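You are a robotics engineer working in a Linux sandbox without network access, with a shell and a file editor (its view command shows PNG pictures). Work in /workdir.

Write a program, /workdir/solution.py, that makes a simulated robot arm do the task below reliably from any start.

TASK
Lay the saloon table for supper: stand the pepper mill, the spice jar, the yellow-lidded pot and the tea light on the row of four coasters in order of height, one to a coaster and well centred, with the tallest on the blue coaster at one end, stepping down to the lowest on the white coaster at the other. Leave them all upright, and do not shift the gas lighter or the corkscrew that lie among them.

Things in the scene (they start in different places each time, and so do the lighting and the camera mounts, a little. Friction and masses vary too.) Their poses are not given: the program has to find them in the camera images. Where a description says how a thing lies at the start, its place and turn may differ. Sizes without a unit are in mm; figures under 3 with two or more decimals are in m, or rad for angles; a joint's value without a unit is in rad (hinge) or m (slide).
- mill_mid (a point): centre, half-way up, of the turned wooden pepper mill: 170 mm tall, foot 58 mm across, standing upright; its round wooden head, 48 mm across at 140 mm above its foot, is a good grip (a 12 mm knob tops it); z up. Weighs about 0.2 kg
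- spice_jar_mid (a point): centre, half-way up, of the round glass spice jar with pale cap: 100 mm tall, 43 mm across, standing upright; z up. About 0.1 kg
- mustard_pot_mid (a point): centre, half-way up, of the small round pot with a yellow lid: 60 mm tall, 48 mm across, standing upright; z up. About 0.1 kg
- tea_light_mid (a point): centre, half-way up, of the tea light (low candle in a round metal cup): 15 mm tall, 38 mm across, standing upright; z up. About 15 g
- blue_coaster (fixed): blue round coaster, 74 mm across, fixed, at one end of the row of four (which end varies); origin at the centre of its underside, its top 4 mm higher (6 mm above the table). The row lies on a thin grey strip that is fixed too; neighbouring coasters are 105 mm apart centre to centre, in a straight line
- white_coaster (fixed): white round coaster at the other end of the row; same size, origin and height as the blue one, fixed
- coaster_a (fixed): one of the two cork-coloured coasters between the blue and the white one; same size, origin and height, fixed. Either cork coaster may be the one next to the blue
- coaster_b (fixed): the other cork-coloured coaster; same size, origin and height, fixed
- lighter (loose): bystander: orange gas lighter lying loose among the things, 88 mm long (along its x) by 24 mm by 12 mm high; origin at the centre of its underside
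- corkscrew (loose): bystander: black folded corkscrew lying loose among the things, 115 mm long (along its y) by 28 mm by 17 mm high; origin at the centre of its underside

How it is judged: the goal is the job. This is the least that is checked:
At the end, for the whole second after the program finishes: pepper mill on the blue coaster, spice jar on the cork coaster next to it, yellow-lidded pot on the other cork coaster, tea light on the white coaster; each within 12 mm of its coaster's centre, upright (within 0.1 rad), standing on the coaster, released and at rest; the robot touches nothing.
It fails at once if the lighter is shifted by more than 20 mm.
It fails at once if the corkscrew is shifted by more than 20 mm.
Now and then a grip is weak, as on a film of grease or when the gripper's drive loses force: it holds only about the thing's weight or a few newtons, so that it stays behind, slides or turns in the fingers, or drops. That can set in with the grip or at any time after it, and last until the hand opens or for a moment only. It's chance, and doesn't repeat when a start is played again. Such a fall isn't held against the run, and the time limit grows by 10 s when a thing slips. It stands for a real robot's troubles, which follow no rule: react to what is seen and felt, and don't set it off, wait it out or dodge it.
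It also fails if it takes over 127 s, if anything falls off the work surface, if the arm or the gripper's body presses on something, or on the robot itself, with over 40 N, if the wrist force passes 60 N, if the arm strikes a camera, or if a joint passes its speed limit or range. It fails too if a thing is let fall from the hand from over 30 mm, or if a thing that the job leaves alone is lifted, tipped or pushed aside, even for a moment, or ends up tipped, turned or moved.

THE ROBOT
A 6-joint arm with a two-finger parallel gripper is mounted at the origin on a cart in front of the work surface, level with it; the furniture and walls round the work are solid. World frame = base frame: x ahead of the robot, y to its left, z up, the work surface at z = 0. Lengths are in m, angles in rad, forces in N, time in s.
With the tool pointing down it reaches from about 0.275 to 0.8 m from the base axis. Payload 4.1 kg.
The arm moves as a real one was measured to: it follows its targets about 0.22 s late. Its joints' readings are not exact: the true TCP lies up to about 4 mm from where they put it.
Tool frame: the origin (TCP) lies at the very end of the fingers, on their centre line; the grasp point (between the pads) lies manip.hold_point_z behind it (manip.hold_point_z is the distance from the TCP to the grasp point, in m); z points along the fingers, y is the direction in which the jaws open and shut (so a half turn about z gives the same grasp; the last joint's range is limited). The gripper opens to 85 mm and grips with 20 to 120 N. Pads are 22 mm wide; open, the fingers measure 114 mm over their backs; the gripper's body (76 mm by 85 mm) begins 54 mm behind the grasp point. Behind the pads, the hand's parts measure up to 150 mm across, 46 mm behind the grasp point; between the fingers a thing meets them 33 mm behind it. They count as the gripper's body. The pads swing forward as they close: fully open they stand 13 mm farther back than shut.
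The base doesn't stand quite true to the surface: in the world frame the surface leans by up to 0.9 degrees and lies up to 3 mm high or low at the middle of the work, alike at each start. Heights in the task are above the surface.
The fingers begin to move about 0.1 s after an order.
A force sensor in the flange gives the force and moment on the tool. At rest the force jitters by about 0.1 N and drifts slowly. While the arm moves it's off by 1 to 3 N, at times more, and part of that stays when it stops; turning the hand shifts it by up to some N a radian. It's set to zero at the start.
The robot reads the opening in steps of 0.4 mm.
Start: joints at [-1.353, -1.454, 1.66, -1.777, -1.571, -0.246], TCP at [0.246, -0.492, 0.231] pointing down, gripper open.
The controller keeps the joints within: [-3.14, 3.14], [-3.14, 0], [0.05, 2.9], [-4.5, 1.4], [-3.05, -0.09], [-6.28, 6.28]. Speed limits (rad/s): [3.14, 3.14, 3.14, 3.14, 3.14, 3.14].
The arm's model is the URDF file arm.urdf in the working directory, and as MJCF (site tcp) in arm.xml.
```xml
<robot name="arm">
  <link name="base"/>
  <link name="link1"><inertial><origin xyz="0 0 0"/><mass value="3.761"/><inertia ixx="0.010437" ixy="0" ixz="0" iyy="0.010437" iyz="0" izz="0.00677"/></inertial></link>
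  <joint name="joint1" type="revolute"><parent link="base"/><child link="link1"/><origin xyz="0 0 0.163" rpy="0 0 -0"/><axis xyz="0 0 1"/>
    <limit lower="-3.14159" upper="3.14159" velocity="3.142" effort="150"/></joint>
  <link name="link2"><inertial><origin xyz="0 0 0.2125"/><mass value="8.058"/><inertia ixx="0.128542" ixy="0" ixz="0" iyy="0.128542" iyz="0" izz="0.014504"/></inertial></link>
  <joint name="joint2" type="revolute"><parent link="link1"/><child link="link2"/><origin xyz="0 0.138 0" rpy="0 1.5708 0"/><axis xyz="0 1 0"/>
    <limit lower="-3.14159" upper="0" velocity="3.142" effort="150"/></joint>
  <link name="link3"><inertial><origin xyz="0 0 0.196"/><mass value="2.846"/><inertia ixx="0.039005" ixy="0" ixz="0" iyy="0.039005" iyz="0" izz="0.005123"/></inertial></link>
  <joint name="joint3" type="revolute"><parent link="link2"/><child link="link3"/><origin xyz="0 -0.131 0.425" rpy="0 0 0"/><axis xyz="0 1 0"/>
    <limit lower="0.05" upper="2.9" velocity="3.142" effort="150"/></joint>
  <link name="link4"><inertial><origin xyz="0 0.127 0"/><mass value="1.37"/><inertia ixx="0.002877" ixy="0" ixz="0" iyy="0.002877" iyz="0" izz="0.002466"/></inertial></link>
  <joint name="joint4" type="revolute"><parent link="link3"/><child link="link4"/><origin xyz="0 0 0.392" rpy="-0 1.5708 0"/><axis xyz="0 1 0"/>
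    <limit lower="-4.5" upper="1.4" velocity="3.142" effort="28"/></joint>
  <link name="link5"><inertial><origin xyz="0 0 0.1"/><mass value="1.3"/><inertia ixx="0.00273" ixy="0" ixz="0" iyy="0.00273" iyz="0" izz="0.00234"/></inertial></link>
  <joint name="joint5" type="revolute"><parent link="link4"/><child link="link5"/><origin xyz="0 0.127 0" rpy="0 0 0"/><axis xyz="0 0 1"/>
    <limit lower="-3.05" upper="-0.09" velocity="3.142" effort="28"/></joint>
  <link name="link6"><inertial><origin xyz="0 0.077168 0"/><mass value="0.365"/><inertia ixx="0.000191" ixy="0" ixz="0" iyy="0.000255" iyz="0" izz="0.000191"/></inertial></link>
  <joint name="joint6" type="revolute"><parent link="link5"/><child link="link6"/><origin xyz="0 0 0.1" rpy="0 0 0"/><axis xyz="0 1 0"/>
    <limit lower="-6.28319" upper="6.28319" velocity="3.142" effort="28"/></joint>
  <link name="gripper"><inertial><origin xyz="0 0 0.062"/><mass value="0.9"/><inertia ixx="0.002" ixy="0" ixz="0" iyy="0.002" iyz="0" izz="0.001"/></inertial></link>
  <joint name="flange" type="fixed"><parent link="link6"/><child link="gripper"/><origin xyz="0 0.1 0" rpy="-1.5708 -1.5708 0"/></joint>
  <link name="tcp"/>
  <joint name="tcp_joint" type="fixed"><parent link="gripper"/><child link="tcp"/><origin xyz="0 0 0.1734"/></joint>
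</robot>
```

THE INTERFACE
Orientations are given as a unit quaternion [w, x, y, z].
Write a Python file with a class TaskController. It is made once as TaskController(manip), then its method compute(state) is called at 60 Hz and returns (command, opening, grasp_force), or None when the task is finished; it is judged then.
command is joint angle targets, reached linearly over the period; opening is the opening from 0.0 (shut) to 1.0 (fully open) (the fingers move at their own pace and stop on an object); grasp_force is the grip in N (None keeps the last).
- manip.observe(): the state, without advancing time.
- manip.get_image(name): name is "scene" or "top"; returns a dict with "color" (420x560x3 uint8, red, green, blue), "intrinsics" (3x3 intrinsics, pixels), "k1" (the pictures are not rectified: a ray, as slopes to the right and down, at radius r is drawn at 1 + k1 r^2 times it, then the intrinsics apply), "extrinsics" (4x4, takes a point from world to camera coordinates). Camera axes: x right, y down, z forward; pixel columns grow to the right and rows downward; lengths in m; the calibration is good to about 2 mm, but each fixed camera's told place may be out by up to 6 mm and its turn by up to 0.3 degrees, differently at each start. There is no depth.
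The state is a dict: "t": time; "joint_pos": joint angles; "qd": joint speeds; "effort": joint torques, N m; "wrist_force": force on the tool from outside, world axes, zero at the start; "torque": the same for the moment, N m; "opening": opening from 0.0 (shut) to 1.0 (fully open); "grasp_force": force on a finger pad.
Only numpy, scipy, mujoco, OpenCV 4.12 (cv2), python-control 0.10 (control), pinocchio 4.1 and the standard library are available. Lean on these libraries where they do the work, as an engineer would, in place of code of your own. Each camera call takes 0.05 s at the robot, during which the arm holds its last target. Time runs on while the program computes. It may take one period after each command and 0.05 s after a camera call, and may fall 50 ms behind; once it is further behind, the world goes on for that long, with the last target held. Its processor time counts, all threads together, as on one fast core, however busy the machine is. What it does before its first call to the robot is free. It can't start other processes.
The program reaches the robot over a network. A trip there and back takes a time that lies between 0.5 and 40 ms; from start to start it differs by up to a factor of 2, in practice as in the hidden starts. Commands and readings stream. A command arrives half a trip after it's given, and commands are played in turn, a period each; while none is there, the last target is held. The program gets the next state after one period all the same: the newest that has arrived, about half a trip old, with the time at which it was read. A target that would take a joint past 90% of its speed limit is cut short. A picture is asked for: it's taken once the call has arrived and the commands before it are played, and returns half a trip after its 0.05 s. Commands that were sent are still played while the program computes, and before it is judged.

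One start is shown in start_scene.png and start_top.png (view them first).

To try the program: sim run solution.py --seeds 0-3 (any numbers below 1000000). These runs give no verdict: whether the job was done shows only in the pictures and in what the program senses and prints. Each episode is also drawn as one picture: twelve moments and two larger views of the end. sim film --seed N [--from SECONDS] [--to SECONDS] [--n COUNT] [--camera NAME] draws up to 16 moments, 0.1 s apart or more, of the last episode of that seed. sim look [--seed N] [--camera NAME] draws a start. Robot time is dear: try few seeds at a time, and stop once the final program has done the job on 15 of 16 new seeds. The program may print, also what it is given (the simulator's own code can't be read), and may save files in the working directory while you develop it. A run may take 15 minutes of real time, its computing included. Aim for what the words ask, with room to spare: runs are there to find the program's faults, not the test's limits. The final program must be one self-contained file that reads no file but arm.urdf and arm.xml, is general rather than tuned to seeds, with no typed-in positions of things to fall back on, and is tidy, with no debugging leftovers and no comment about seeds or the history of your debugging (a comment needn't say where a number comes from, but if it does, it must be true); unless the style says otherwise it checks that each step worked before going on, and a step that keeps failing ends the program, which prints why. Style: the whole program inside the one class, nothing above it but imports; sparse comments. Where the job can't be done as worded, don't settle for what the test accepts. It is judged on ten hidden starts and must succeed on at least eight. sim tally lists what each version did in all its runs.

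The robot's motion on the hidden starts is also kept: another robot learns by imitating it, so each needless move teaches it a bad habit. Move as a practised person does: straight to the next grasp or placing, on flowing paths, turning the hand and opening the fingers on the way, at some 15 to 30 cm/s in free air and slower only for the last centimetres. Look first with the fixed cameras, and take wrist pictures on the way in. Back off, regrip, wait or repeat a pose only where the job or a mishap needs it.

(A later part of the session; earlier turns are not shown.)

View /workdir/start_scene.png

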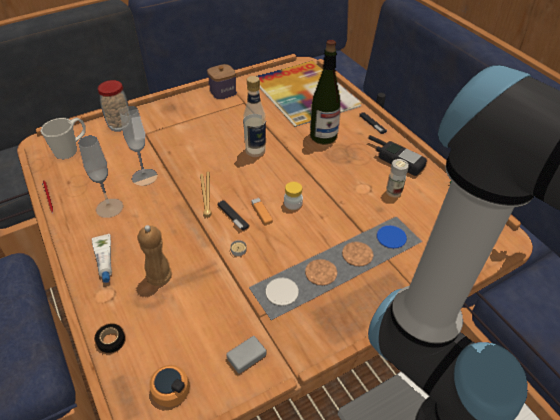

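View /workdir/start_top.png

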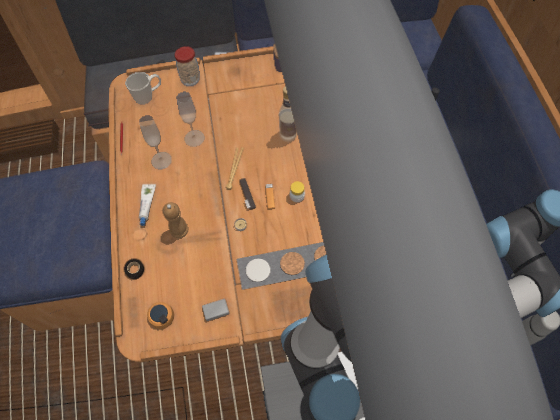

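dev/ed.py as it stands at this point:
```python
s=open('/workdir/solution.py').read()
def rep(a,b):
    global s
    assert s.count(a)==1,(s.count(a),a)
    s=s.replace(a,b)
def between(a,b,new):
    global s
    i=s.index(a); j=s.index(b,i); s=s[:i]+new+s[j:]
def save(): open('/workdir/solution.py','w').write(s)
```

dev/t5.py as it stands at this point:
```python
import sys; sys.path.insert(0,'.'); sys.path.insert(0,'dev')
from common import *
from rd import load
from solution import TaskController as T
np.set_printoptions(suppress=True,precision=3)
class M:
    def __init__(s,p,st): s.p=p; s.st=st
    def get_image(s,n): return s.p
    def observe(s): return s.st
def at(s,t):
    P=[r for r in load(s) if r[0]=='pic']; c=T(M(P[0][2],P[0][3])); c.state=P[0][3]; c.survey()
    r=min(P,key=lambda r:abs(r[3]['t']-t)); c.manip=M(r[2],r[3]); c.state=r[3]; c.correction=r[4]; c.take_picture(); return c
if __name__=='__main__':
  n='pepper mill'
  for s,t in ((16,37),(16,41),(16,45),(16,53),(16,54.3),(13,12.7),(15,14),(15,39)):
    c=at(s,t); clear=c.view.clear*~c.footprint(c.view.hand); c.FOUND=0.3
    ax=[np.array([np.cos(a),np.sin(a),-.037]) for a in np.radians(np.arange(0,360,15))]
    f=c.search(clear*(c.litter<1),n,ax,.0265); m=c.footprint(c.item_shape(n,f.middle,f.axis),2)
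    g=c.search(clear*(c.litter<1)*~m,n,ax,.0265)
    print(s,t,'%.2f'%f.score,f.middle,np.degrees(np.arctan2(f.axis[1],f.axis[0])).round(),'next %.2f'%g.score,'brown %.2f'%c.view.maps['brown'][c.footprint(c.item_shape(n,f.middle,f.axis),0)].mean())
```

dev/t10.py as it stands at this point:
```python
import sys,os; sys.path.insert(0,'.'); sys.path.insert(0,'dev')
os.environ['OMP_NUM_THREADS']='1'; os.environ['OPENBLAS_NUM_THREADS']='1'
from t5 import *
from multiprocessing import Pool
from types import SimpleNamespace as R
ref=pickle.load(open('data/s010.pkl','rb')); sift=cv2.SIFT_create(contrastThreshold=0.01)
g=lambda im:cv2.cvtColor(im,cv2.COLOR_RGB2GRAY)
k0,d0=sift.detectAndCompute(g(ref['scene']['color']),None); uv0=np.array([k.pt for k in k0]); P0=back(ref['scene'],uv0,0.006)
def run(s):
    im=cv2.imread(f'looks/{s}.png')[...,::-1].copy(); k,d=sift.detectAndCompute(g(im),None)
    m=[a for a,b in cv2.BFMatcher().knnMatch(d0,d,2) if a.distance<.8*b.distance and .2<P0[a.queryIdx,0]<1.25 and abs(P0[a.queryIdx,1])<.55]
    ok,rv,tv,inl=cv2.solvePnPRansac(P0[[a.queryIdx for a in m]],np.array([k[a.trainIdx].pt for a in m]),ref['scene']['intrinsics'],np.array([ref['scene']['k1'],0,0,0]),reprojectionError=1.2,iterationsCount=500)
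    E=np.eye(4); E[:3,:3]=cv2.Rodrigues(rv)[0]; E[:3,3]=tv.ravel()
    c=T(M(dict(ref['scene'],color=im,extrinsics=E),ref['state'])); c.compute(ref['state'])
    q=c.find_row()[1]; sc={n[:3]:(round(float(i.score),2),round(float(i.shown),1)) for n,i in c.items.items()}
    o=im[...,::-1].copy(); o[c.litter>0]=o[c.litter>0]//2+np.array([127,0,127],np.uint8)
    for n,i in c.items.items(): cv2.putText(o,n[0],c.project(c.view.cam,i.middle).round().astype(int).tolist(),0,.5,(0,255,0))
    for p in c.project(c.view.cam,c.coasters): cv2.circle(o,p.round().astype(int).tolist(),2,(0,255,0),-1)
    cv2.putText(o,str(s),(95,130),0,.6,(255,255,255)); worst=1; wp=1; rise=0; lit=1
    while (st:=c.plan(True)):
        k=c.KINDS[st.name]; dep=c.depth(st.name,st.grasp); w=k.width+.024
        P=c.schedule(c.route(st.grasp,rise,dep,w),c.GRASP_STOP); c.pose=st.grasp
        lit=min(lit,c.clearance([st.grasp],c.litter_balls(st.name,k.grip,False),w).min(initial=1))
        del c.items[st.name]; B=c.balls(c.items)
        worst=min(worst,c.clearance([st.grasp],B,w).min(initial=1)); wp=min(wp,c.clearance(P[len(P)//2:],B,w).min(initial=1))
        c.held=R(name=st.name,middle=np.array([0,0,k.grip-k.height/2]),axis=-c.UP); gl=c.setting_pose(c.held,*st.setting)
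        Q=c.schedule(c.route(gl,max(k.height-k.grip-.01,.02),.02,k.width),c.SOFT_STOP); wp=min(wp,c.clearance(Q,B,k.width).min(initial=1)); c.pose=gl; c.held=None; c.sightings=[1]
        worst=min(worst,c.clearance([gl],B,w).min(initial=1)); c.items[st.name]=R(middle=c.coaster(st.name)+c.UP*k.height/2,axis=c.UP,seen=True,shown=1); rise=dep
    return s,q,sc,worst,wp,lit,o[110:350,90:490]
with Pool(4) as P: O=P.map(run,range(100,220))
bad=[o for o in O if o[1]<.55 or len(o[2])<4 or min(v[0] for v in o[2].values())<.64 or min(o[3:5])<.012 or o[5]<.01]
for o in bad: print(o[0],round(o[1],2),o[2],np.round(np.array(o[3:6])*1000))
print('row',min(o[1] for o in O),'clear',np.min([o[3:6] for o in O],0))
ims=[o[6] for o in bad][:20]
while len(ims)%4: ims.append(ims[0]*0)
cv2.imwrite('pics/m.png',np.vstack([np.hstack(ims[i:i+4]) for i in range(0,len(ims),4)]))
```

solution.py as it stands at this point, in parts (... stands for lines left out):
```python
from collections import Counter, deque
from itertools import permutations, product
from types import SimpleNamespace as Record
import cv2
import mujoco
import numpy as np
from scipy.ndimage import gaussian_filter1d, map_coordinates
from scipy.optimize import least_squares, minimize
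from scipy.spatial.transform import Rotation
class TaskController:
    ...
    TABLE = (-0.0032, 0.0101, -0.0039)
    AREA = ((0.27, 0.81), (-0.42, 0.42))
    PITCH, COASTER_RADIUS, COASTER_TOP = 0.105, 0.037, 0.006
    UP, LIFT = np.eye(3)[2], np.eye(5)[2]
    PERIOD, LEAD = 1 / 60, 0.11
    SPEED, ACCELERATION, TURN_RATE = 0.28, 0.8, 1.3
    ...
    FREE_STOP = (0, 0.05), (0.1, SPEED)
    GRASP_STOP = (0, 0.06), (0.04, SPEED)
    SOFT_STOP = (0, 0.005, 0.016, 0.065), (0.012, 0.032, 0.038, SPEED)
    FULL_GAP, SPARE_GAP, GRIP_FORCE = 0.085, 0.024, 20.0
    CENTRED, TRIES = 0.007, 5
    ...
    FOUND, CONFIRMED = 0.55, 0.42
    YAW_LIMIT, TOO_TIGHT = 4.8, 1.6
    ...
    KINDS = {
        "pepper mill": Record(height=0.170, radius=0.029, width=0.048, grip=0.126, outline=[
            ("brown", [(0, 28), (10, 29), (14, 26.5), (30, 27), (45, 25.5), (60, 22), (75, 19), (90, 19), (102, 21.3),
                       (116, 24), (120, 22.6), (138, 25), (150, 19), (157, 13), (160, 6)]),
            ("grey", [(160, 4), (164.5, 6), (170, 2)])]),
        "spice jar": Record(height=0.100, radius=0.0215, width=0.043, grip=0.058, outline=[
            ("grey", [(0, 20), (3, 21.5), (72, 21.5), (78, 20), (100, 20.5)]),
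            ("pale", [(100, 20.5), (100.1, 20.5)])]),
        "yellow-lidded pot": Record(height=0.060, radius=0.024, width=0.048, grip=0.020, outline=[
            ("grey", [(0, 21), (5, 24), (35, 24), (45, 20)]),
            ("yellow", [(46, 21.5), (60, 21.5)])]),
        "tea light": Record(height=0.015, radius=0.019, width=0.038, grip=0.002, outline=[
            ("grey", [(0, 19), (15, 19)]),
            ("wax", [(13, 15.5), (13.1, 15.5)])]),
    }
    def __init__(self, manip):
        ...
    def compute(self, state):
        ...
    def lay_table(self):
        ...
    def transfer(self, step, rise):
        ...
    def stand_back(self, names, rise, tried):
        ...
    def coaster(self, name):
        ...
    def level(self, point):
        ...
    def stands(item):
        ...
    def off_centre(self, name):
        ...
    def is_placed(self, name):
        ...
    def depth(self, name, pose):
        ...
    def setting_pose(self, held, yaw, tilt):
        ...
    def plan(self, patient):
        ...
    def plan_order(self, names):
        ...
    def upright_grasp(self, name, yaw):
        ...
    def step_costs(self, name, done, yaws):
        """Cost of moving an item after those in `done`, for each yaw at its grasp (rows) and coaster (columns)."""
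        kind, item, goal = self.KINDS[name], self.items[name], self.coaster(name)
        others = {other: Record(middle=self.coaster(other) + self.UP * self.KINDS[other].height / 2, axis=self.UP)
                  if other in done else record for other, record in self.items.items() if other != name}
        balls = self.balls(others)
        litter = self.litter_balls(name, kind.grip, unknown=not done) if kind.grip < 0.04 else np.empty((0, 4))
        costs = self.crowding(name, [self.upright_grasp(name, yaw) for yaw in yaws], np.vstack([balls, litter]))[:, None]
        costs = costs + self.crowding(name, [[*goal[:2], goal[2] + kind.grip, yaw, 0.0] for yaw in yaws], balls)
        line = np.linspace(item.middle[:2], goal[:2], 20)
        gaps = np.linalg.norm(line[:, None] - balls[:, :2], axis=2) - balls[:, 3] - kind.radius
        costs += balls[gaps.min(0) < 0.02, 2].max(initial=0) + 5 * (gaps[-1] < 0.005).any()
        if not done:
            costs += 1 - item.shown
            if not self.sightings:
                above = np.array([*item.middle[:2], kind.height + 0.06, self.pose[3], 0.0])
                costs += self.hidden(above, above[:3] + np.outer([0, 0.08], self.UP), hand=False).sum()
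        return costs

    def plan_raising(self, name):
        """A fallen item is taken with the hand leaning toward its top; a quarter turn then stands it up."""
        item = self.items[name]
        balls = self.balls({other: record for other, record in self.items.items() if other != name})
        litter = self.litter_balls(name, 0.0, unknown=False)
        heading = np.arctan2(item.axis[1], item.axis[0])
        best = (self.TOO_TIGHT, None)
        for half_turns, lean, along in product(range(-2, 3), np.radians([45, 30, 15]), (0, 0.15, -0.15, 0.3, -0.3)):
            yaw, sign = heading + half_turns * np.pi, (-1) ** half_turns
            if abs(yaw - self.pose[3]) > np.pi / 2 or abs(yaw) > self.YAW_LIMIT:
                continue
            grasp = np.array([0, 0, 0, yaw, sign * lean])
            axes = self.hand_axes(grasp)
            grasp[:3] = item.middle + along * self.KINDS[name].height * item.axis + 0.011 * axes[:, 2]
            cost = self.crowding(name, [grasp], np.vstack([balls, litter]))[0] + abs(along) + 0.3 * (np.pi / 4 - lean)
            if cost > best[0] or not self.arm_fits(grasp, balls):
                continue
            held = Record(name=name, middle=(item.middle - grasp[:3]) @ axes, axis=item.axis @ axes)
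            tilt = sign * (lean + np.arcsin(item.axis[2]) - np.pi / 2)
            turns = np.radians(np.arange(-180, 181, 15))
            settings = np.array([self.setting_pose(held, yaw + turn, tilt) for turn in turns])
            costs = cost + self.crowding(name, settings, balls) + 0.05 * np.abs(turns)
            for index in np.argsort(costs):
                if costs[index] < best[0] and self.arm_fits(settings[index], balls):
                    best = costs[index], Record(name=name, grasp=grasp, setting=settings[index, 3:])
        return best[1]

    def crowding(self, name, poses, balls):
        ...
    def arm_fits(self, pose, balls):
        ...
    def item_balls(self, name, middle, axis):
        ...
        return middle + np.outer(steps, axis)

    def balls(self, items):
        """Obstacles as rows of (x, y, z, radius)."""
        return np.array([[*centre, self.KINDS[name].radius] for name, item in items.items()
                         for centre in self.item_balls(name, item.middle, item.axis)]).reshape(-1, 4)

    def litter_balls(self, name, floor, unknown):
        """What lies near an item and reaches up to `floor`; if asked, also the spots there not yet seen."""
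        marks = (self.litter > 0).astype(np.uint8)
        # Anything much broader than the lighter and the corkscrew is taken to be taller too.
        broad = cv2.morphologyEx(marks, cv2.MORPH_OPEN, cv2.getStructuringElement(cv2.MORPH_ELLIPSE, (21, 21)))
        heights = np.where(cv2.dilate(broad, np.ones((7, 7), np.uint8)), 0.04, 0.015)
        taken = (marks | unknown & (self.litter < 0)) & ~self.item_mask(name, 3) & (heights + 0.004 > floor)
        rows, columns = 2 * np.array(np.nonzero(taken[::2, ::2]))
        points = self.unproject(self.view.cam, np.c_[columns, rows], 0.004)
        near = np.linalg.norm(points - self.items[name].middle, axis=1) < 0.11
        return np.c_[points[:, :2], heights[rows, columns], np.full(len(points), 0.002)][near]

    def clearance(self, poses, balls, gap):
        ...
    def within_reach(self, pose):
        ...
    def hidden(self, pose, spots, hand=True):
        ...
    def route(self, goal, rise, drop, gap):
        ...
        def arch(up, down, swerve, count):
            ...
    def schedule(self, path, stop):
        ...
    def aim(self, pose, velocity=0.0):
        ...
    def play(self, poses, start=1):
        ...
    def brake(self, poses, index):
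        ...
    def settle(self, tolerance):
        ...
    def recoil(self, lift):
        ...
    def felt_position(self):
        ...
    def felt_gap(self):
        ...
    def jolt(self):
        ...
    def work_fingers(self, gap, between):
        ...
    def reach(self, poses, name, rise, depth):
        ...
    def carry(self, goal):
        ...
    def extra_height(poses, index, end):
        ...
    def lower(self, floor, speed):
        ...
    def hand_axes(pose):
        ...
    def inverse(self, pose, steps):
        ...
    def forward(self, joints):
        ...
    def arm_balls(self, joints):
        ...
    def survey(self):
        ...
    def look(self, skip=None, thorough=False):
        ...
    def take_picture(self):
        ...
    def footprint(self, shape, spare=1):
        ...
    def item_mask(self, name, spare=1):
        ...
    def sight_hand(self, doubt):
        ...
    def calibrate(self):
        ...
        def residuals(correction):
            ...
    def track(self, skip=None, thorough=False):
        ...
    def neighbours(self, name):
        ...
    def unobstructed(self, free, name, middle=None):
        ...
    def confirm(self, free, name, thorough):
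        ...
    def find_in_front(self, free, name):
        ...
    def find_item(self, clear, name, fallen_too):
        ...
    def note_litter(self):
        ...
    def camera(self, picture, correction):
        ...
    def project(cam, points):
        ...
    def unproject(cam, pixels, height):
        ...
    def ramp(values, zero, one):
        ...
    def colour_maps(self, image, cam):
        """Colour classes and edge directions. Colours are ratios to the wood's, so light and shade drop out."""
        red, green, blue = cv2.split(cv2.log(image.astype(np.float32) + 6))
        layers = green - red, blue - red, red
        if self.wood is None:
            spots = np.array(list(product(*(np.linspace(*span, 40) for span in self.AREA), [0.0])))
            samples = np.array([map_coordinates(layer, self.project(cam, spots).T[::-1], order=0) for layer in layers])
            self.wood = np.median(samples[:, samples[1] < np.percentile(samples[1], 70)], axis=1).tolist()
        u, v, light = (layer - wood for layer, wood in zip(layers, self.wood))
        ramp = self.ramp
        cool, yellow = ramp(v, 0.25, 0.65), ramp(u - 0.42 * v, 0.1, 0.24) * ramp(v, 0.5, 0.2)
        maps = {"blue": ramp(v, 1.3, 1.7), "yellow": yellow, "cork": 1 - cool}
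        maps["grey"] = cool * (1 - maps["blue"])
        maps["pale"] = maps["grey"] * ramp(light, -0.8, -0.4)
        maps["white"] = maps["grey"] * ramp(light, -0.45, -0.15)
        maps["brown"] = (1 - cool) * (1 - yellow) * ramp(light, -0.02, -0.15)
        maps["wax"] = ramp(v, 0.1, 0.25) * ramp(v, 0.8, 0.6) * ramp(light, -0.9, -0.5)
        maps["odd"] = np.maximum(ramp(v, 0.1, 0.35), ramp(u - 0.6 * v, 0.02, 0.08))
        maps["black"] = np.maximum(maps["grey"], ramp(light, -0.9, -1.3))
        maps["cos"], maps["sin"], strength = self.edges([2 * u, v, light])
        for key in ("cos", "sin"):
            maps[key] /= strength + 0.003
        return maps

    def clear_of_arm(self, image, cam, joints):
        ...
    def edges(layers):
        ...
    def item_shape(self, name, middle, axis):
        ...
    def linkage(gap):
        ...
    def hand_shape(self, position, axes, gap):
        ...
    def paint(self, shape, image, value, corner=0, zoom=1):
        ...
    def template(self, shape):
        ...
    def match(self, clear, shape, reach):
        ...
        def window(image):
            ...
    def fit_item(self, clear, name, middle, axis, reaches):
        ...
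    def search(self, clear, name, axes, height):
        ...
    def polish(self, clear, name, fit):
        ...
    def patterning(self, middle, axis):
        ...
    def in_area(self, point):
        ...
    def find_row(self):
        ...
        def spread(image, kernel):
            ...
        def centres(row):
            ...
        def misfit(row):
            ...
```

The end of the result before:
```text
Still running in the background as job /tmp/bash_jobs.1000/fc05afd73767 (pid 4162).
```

```bash
cd /workdir; J=/tmp/bash_jobs.1000/fc05afd73767; cat $J/stdout $J/stderr; ls $J; ps -eo pid,stat,pcpu,time,cmd | grep t10 | grep -v grep
```

```text
pid
stderr
stdout
waiter
```

```bash
cd /workdir; kill -- -$(cat /tmp/bash_jobs.1000/fc05afd73767/pid); sed -i 's/^ref=pickle/cv2.setNumThreads(0)\nref=pickle/' dev/t10.py; python3 - <<'E'
import sys; sys.path.insert(0,'dev')
from ed import *
rep("""        litter = self.litter_balls(name, kind.grip, unknown=not done) if kind.grip < 0.04 else np.empty((0, 4))
        costs = self.crowding(name, [self.upright_grasp(name, yaw) for yaw in yaws], np.vstack([balls, litter]))[:, None]
""","""        around = [balls, self.lurking(name)]
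        if kind.grip < 0.04:
            around.append(self.litter_balls(name, kind.grip, unknown=not done))
        costs = self.crowding(name, [self.upright_grasp(name, yaw) for yaw in yaws], np.vstack(around))[:, None]
""")
rep("""    def litter_balls(""","""    def lurking(self, name):
        \"\"\"Obstacles for the lower items not yet seen, which may stand just behind this one.\"\"\"
        spot = self.items[name].middle[:2]
        away = spot - self.view.cam.place[:2]
        spot = spot + 0.075 * away / np.linalg.norm(away)
        return self.balls({other: Record(middle=np.array([*spot, kind.height / 2]), axis=self.UP)
                           for other, kind in self.KINDS.items()
                           if other not in self.items and kind.height < self.KINDS[name].height})

    def litter_balls(""")
save()
E
timeout 600 python3 dev/t10.py
```

```text
140 0.65 {'pep': (0.68, 1.0), 'spi': (0.82, 1.0), 'yel': (0.86, 0.9), 'tea': (0.83, 1.0)} [26. 19.  7.]
142 0.8 {'pep': (0.81, 1.0), 'spi': (0.83, 1.0), 'yel': (0.87, 1.0)} [  32.   22. 1000.]
151 0.68 {'spi': (0.69, 1.0), 'yel': (0.8, 1.0), 'tea': (0.85, 1.0)} [31. 31. 26.]
156 0.73 {'pep': (0.63, 1.0), 'spi': (0.81, 1.0), 'yel': (0.9, 1.0), 'tea': (0.85, 1.0)} [  27.   27. 1000.]
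168 0.78 {'pep': (0.79, 1.0), 'spi': (0.86, 1.0), 'yel': (0.89, 1.0)} [  26.   21. 1000.]
171 0.8 {'pep': (0.75, 1.0), 'spi': (0.82, 1.0), 'yel': (0.86, 1.0)} [  29.   29. 1000.]
179 0.73 {'pep': (0.74, 1.0), 'spi': (0.76, 1.0), 'yel': (0.84, 1.0), 'tea': (0.82, 1.0)} [30. 31.  4.]
219 0.67 {'pep': (0.77, 1.0), 'spi': (0.73, 1.0), 'tea': (0.83, 1.0)} [  32.   23. 1000.]
row 0.5977520942687988 clear [0.015 0.015 0.004]
```

View /workdir/pics/m.png

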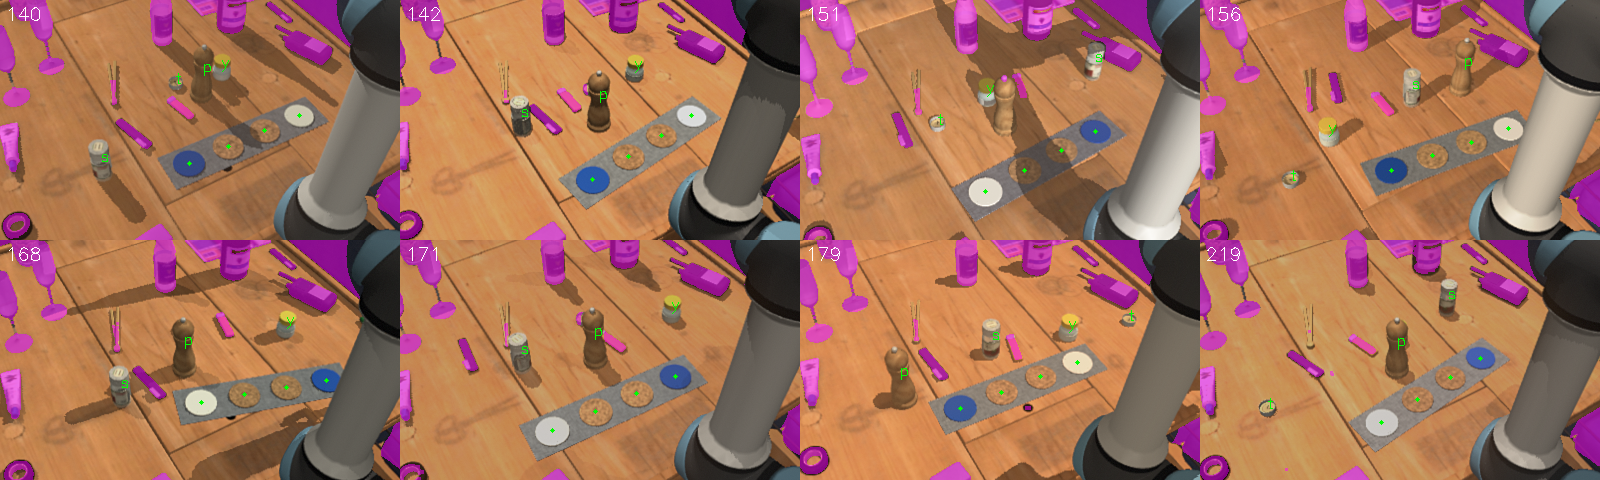

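```bash
cd /workdir; python3 - <<'E'
s=open('dev/t10.py').read()
s=s[:s.index("with Pool")].replace("    q=c.find_row()","    if only: return c\n    q=c.find_row()").replace("def run(s):","def run(s,only=False):")
open('dev/lk.py','w').write(s)
E
cat > dev/t11.py <<'E'
from lk import *
ims=[]
for s in (151,156):
    c=run(s,True); f=c.search(c.view.clear,'pepper mill',[c.UP],.085); print(s,f.score,f.middle)
for s in (140,179):
    c=run(s,True); it=c.items['tea light']; B=c.litter_balls('tea light',.002,False); Y=np.radians(np.arange(0,180,15))
    print(s,np.round(c.clearance([c.upright_grasp('tea light',y) for y in Y],B,.062).min(1)*1000))
    im=c.view.picture['color'][...,::-1].copy(); raw=im.copy(); im[c.litter>0]=(255,0,255); im[c.litter<0]//=2; u=c.project(c.view.cam,it.middle).astype(int)
    ims+= [cv2.resize(k[u[1]-40:u[1]+40,u[0]-40:u[0]+40],None,fx=5,fy=5,interpolation=0) for k in (raw,im)]
cv2.imwrite('pics/m.png',np.hstack(ims))
E
cd dev; cd ..; PYTHONPATH=dev timeout 300 python3 dev/t11.py
```

View /workdir/pics/m.png

```text
Traceback (most recent call last):
  File "/workdir/dev/t11.py", line 1, in <module>
    from lk import *
  File "/workdir/dev/lk.py", line 3, in <module>
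    from t5 import *
  File "/workdir/dev/t5.py", line 2, in <module>
    from common import *
  File "/workdir/dev/common.py", line 1, in <module>
    import numpy as np, cv2, pickle, glob
ModuleNotFoundError: No module named 'cv2'
```

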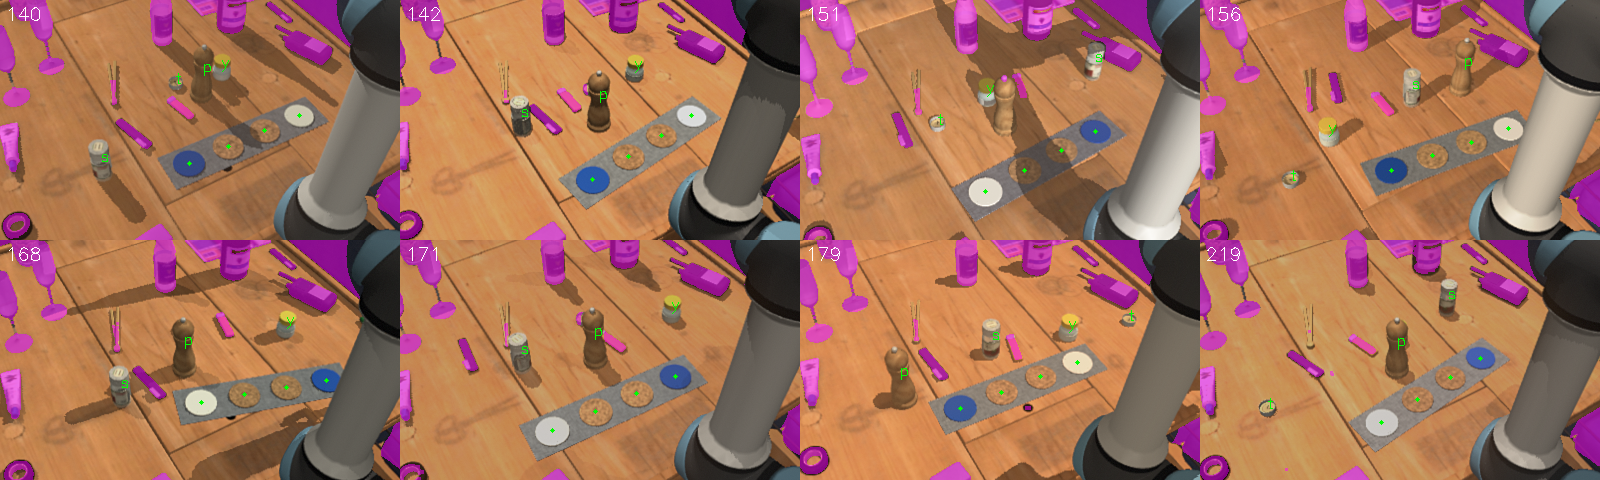

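```bash
cd /workdir; timeout 300 python3 dev/t11.py
```

View /workdir/pics/m.png

```text
151 0.5253349542617798 [0.585 0.008 0.085]
156 0.6350534558296204 [ 0.599 -0.209  0.085]
140 [23. 13.  3. -2. -2.  5. 15. 25. 30. 33. 32. 29.]
179 [27. 15.  1. -0. -0. -0.  2. 16. 28. 35. 39. 35.]
```

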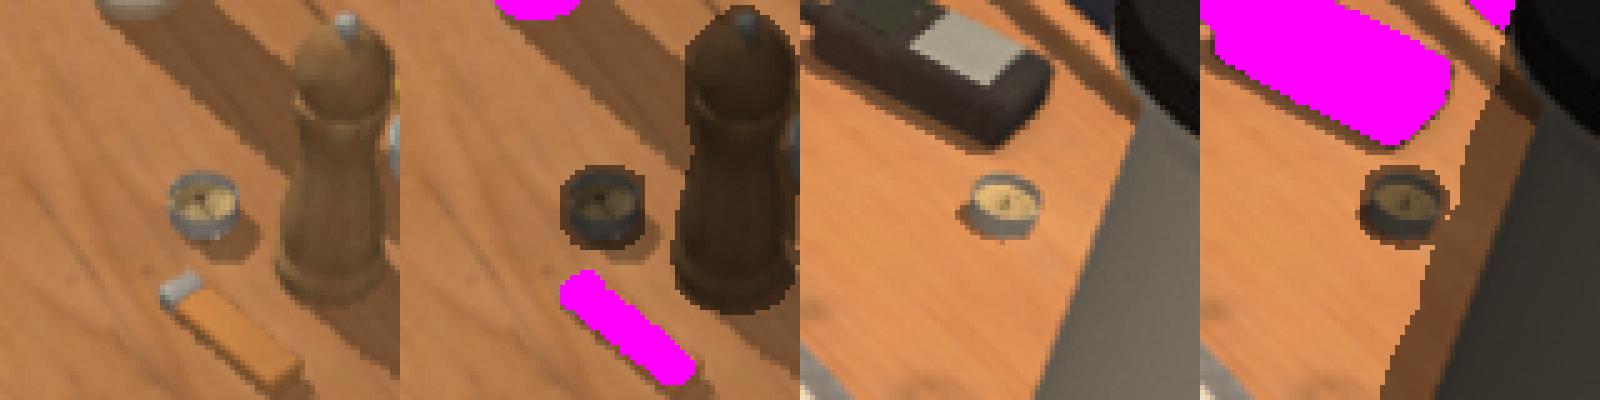

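```bash
cd /workdir; python3 - <<'E'
import sys; sys.path.insert(0,'dev')
from ed import *
between("        around = [balls, self.lurking(name)]","        costs = costs + self.crowding",'''        known, suspected = [balls], [self.lurking(name)]
        if kind.grip < 0.04:
            known.append(self.litter_balls(name, self.litter > 0, kind.grip))
        if kind.grip < 0.018 and not done:
            suspected.append(self.litter_balls(name, self.litter < 0, kind.grip))
        grasps = [self.upright_grasp(name, yaw) for yaw in yaws]
        costs = self.crowding(name, grasps, np.vstack(known)) + 0.2 * self.crowding(name, grasps, np.vstack(suspected))
''')
rep("costs = costs + self.crowding(name, [[*goal[:2], goal[2] + kind.grip, yaw, 0.0] for yaw in yaws], balls)","costs = costs[:, None] + self.crowding(name, [[*goal[:2], goal[2] + kind.grip, yaw, 0] for yaw in yaws], balls)")
between("    def litter_balls(","        # Anything much broader",'''    def litter_balls(self, name, marks, floor):
        """Obstacles for the marked pixels near an item, as far as they reach up to `floor`."""
''')
rep("""        broad = cv2.morphologyEx(marks, cv2.MORPH_OPEN, cv2.getStructuringElement(cv2.MORPH_ELLIPSE, (21, 21)))
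""","""        disc = cv2.getStructuringElement(cv2.MORPH_ELLIPSE, (21, 21))
        broad = cv2.morphologyEx((self.litter > 0).astype(np.uint8), cv2.MORPH_OPEN, disc)
""")
rep("taken = (marks | unknown & (self.litter < 0)) & ~self","taken = marks & ~self")
rep("self.litter_balls(name, 0.0, unknown=False)","self.litter_balls(name, self.litter > 0, 0.0)")
rep("""        maps["brown"] = (1 - cool) * (1 - yellow) * ramp(light, -0.02, -0.15)
""","""        # The mill is darker than the table, or in front light a little greener; overexposure spoils that hue.
        greener = ramp(cv2.blur(u - 0.42 * v, (3, 3)), 0.012, 0.028) * (image[..., 0] < 235)
        maps["brown"] = (1 - cool) * (1 - yellow) * np.maximum(ramp(light, -0.02, -0.15), greener)
""")
save()
E
sed -i 's/c.litter_balls(st.name,k.grip,False)/c.litter_balls(st.name,c.litter>0,k.grip)/' dev/t10.py
sed -i "s/^print('row'/print('mill',np.percentile([o[2].get('pep',[0])[0] for o in O],[0,5,50])); print('row'/" dev/t10.py
timeout 600 python3 dev/t10.py; sed -i 's/^from t5 import \*/from t5 import *\ncv2.setNumThreads(0)/' dev/t9.py; timeout 900 python3 dev/t9.py | head -4; timeout 300 python3 dev/t5.py
```

```text
142 0.8 {'pep': (0.77, 1.0), 'spi': (0.83, 1.0), 'yel': (0.87, 1.0)} [  32.   22. 1000.]
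168 0.78 {'pep': (0.79, 1.0), 'spi': (0.86, 1.0), 'yel': (0.89, 1.0)} [  26.   21. 1000.]
171 0.8 {'pep': (0.72, 1.0), 'spi': (0.82, 1.0), 'yel': (0.86, 1.0)} [  29.   29. 1000.]
219 0.67 {'pep': (0.74, 1.0), 'spi': (0.73, 1.0), 'tea': (0.83, 1.0)} [  32.   23. 1000.]
mill [0.66  0.699 0.78 ]
row 0.5977520942687988 clear [0.015 0.015 0.013]
16 37 0.69 [0.606 0.244 0.026] -133.0 next 0.52 brown 0.90
16 41 0.66 [0.606 0.244 0.027] -133.0 next 0.52 brown 0.97
16 45 0.55 [0.606 0.244 0.027] -133.0 next 0.48 brown 0.69
16 53 0.46 [0.602 0.269 0.026] 52.0 next 0.42 brown 0.82
16 54.3 0.58 [0.606 0.244 0.026] -133.0 next 0.51 brown 0.77
13 12.7 0.75 [ 0.472 -0.247  0.026] 20.0 next 0.51 brown 0.97
15 14 0.69 [ 0.428 -0.192  0.026] -58.0 next 0.43 brown 0.89
15 39 0.49 [0.385 0.026 0.027] 61.0 next 0.47 brown 0.89
multiprocessing.pool.RemoteTraceback: 
"""
Traceback (most recent call last):
  File "/workdir/dev/t9.py", line 22, in run
    cl=free*~np.any([masks[o] for o in masks if c.distance(c.items[o])<c.distance(it)],axis=0)
                                                ^^^^^^^^^^
AttributeError: 'TaskController' object has no attribute 'distance'
"""

The above exception was the direct cause of the following exception:

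Traceback (most recent call last):
  File "/workdir/dev/t9.py", line 27, in <module>
    with Pool(4) as P: O=sum(P.map(run,range(10)),[])
                             ~~~~~^^^^^^^^^^^^^^^
AttributeError: 'TaskController' object has no attribute 'distance'
```

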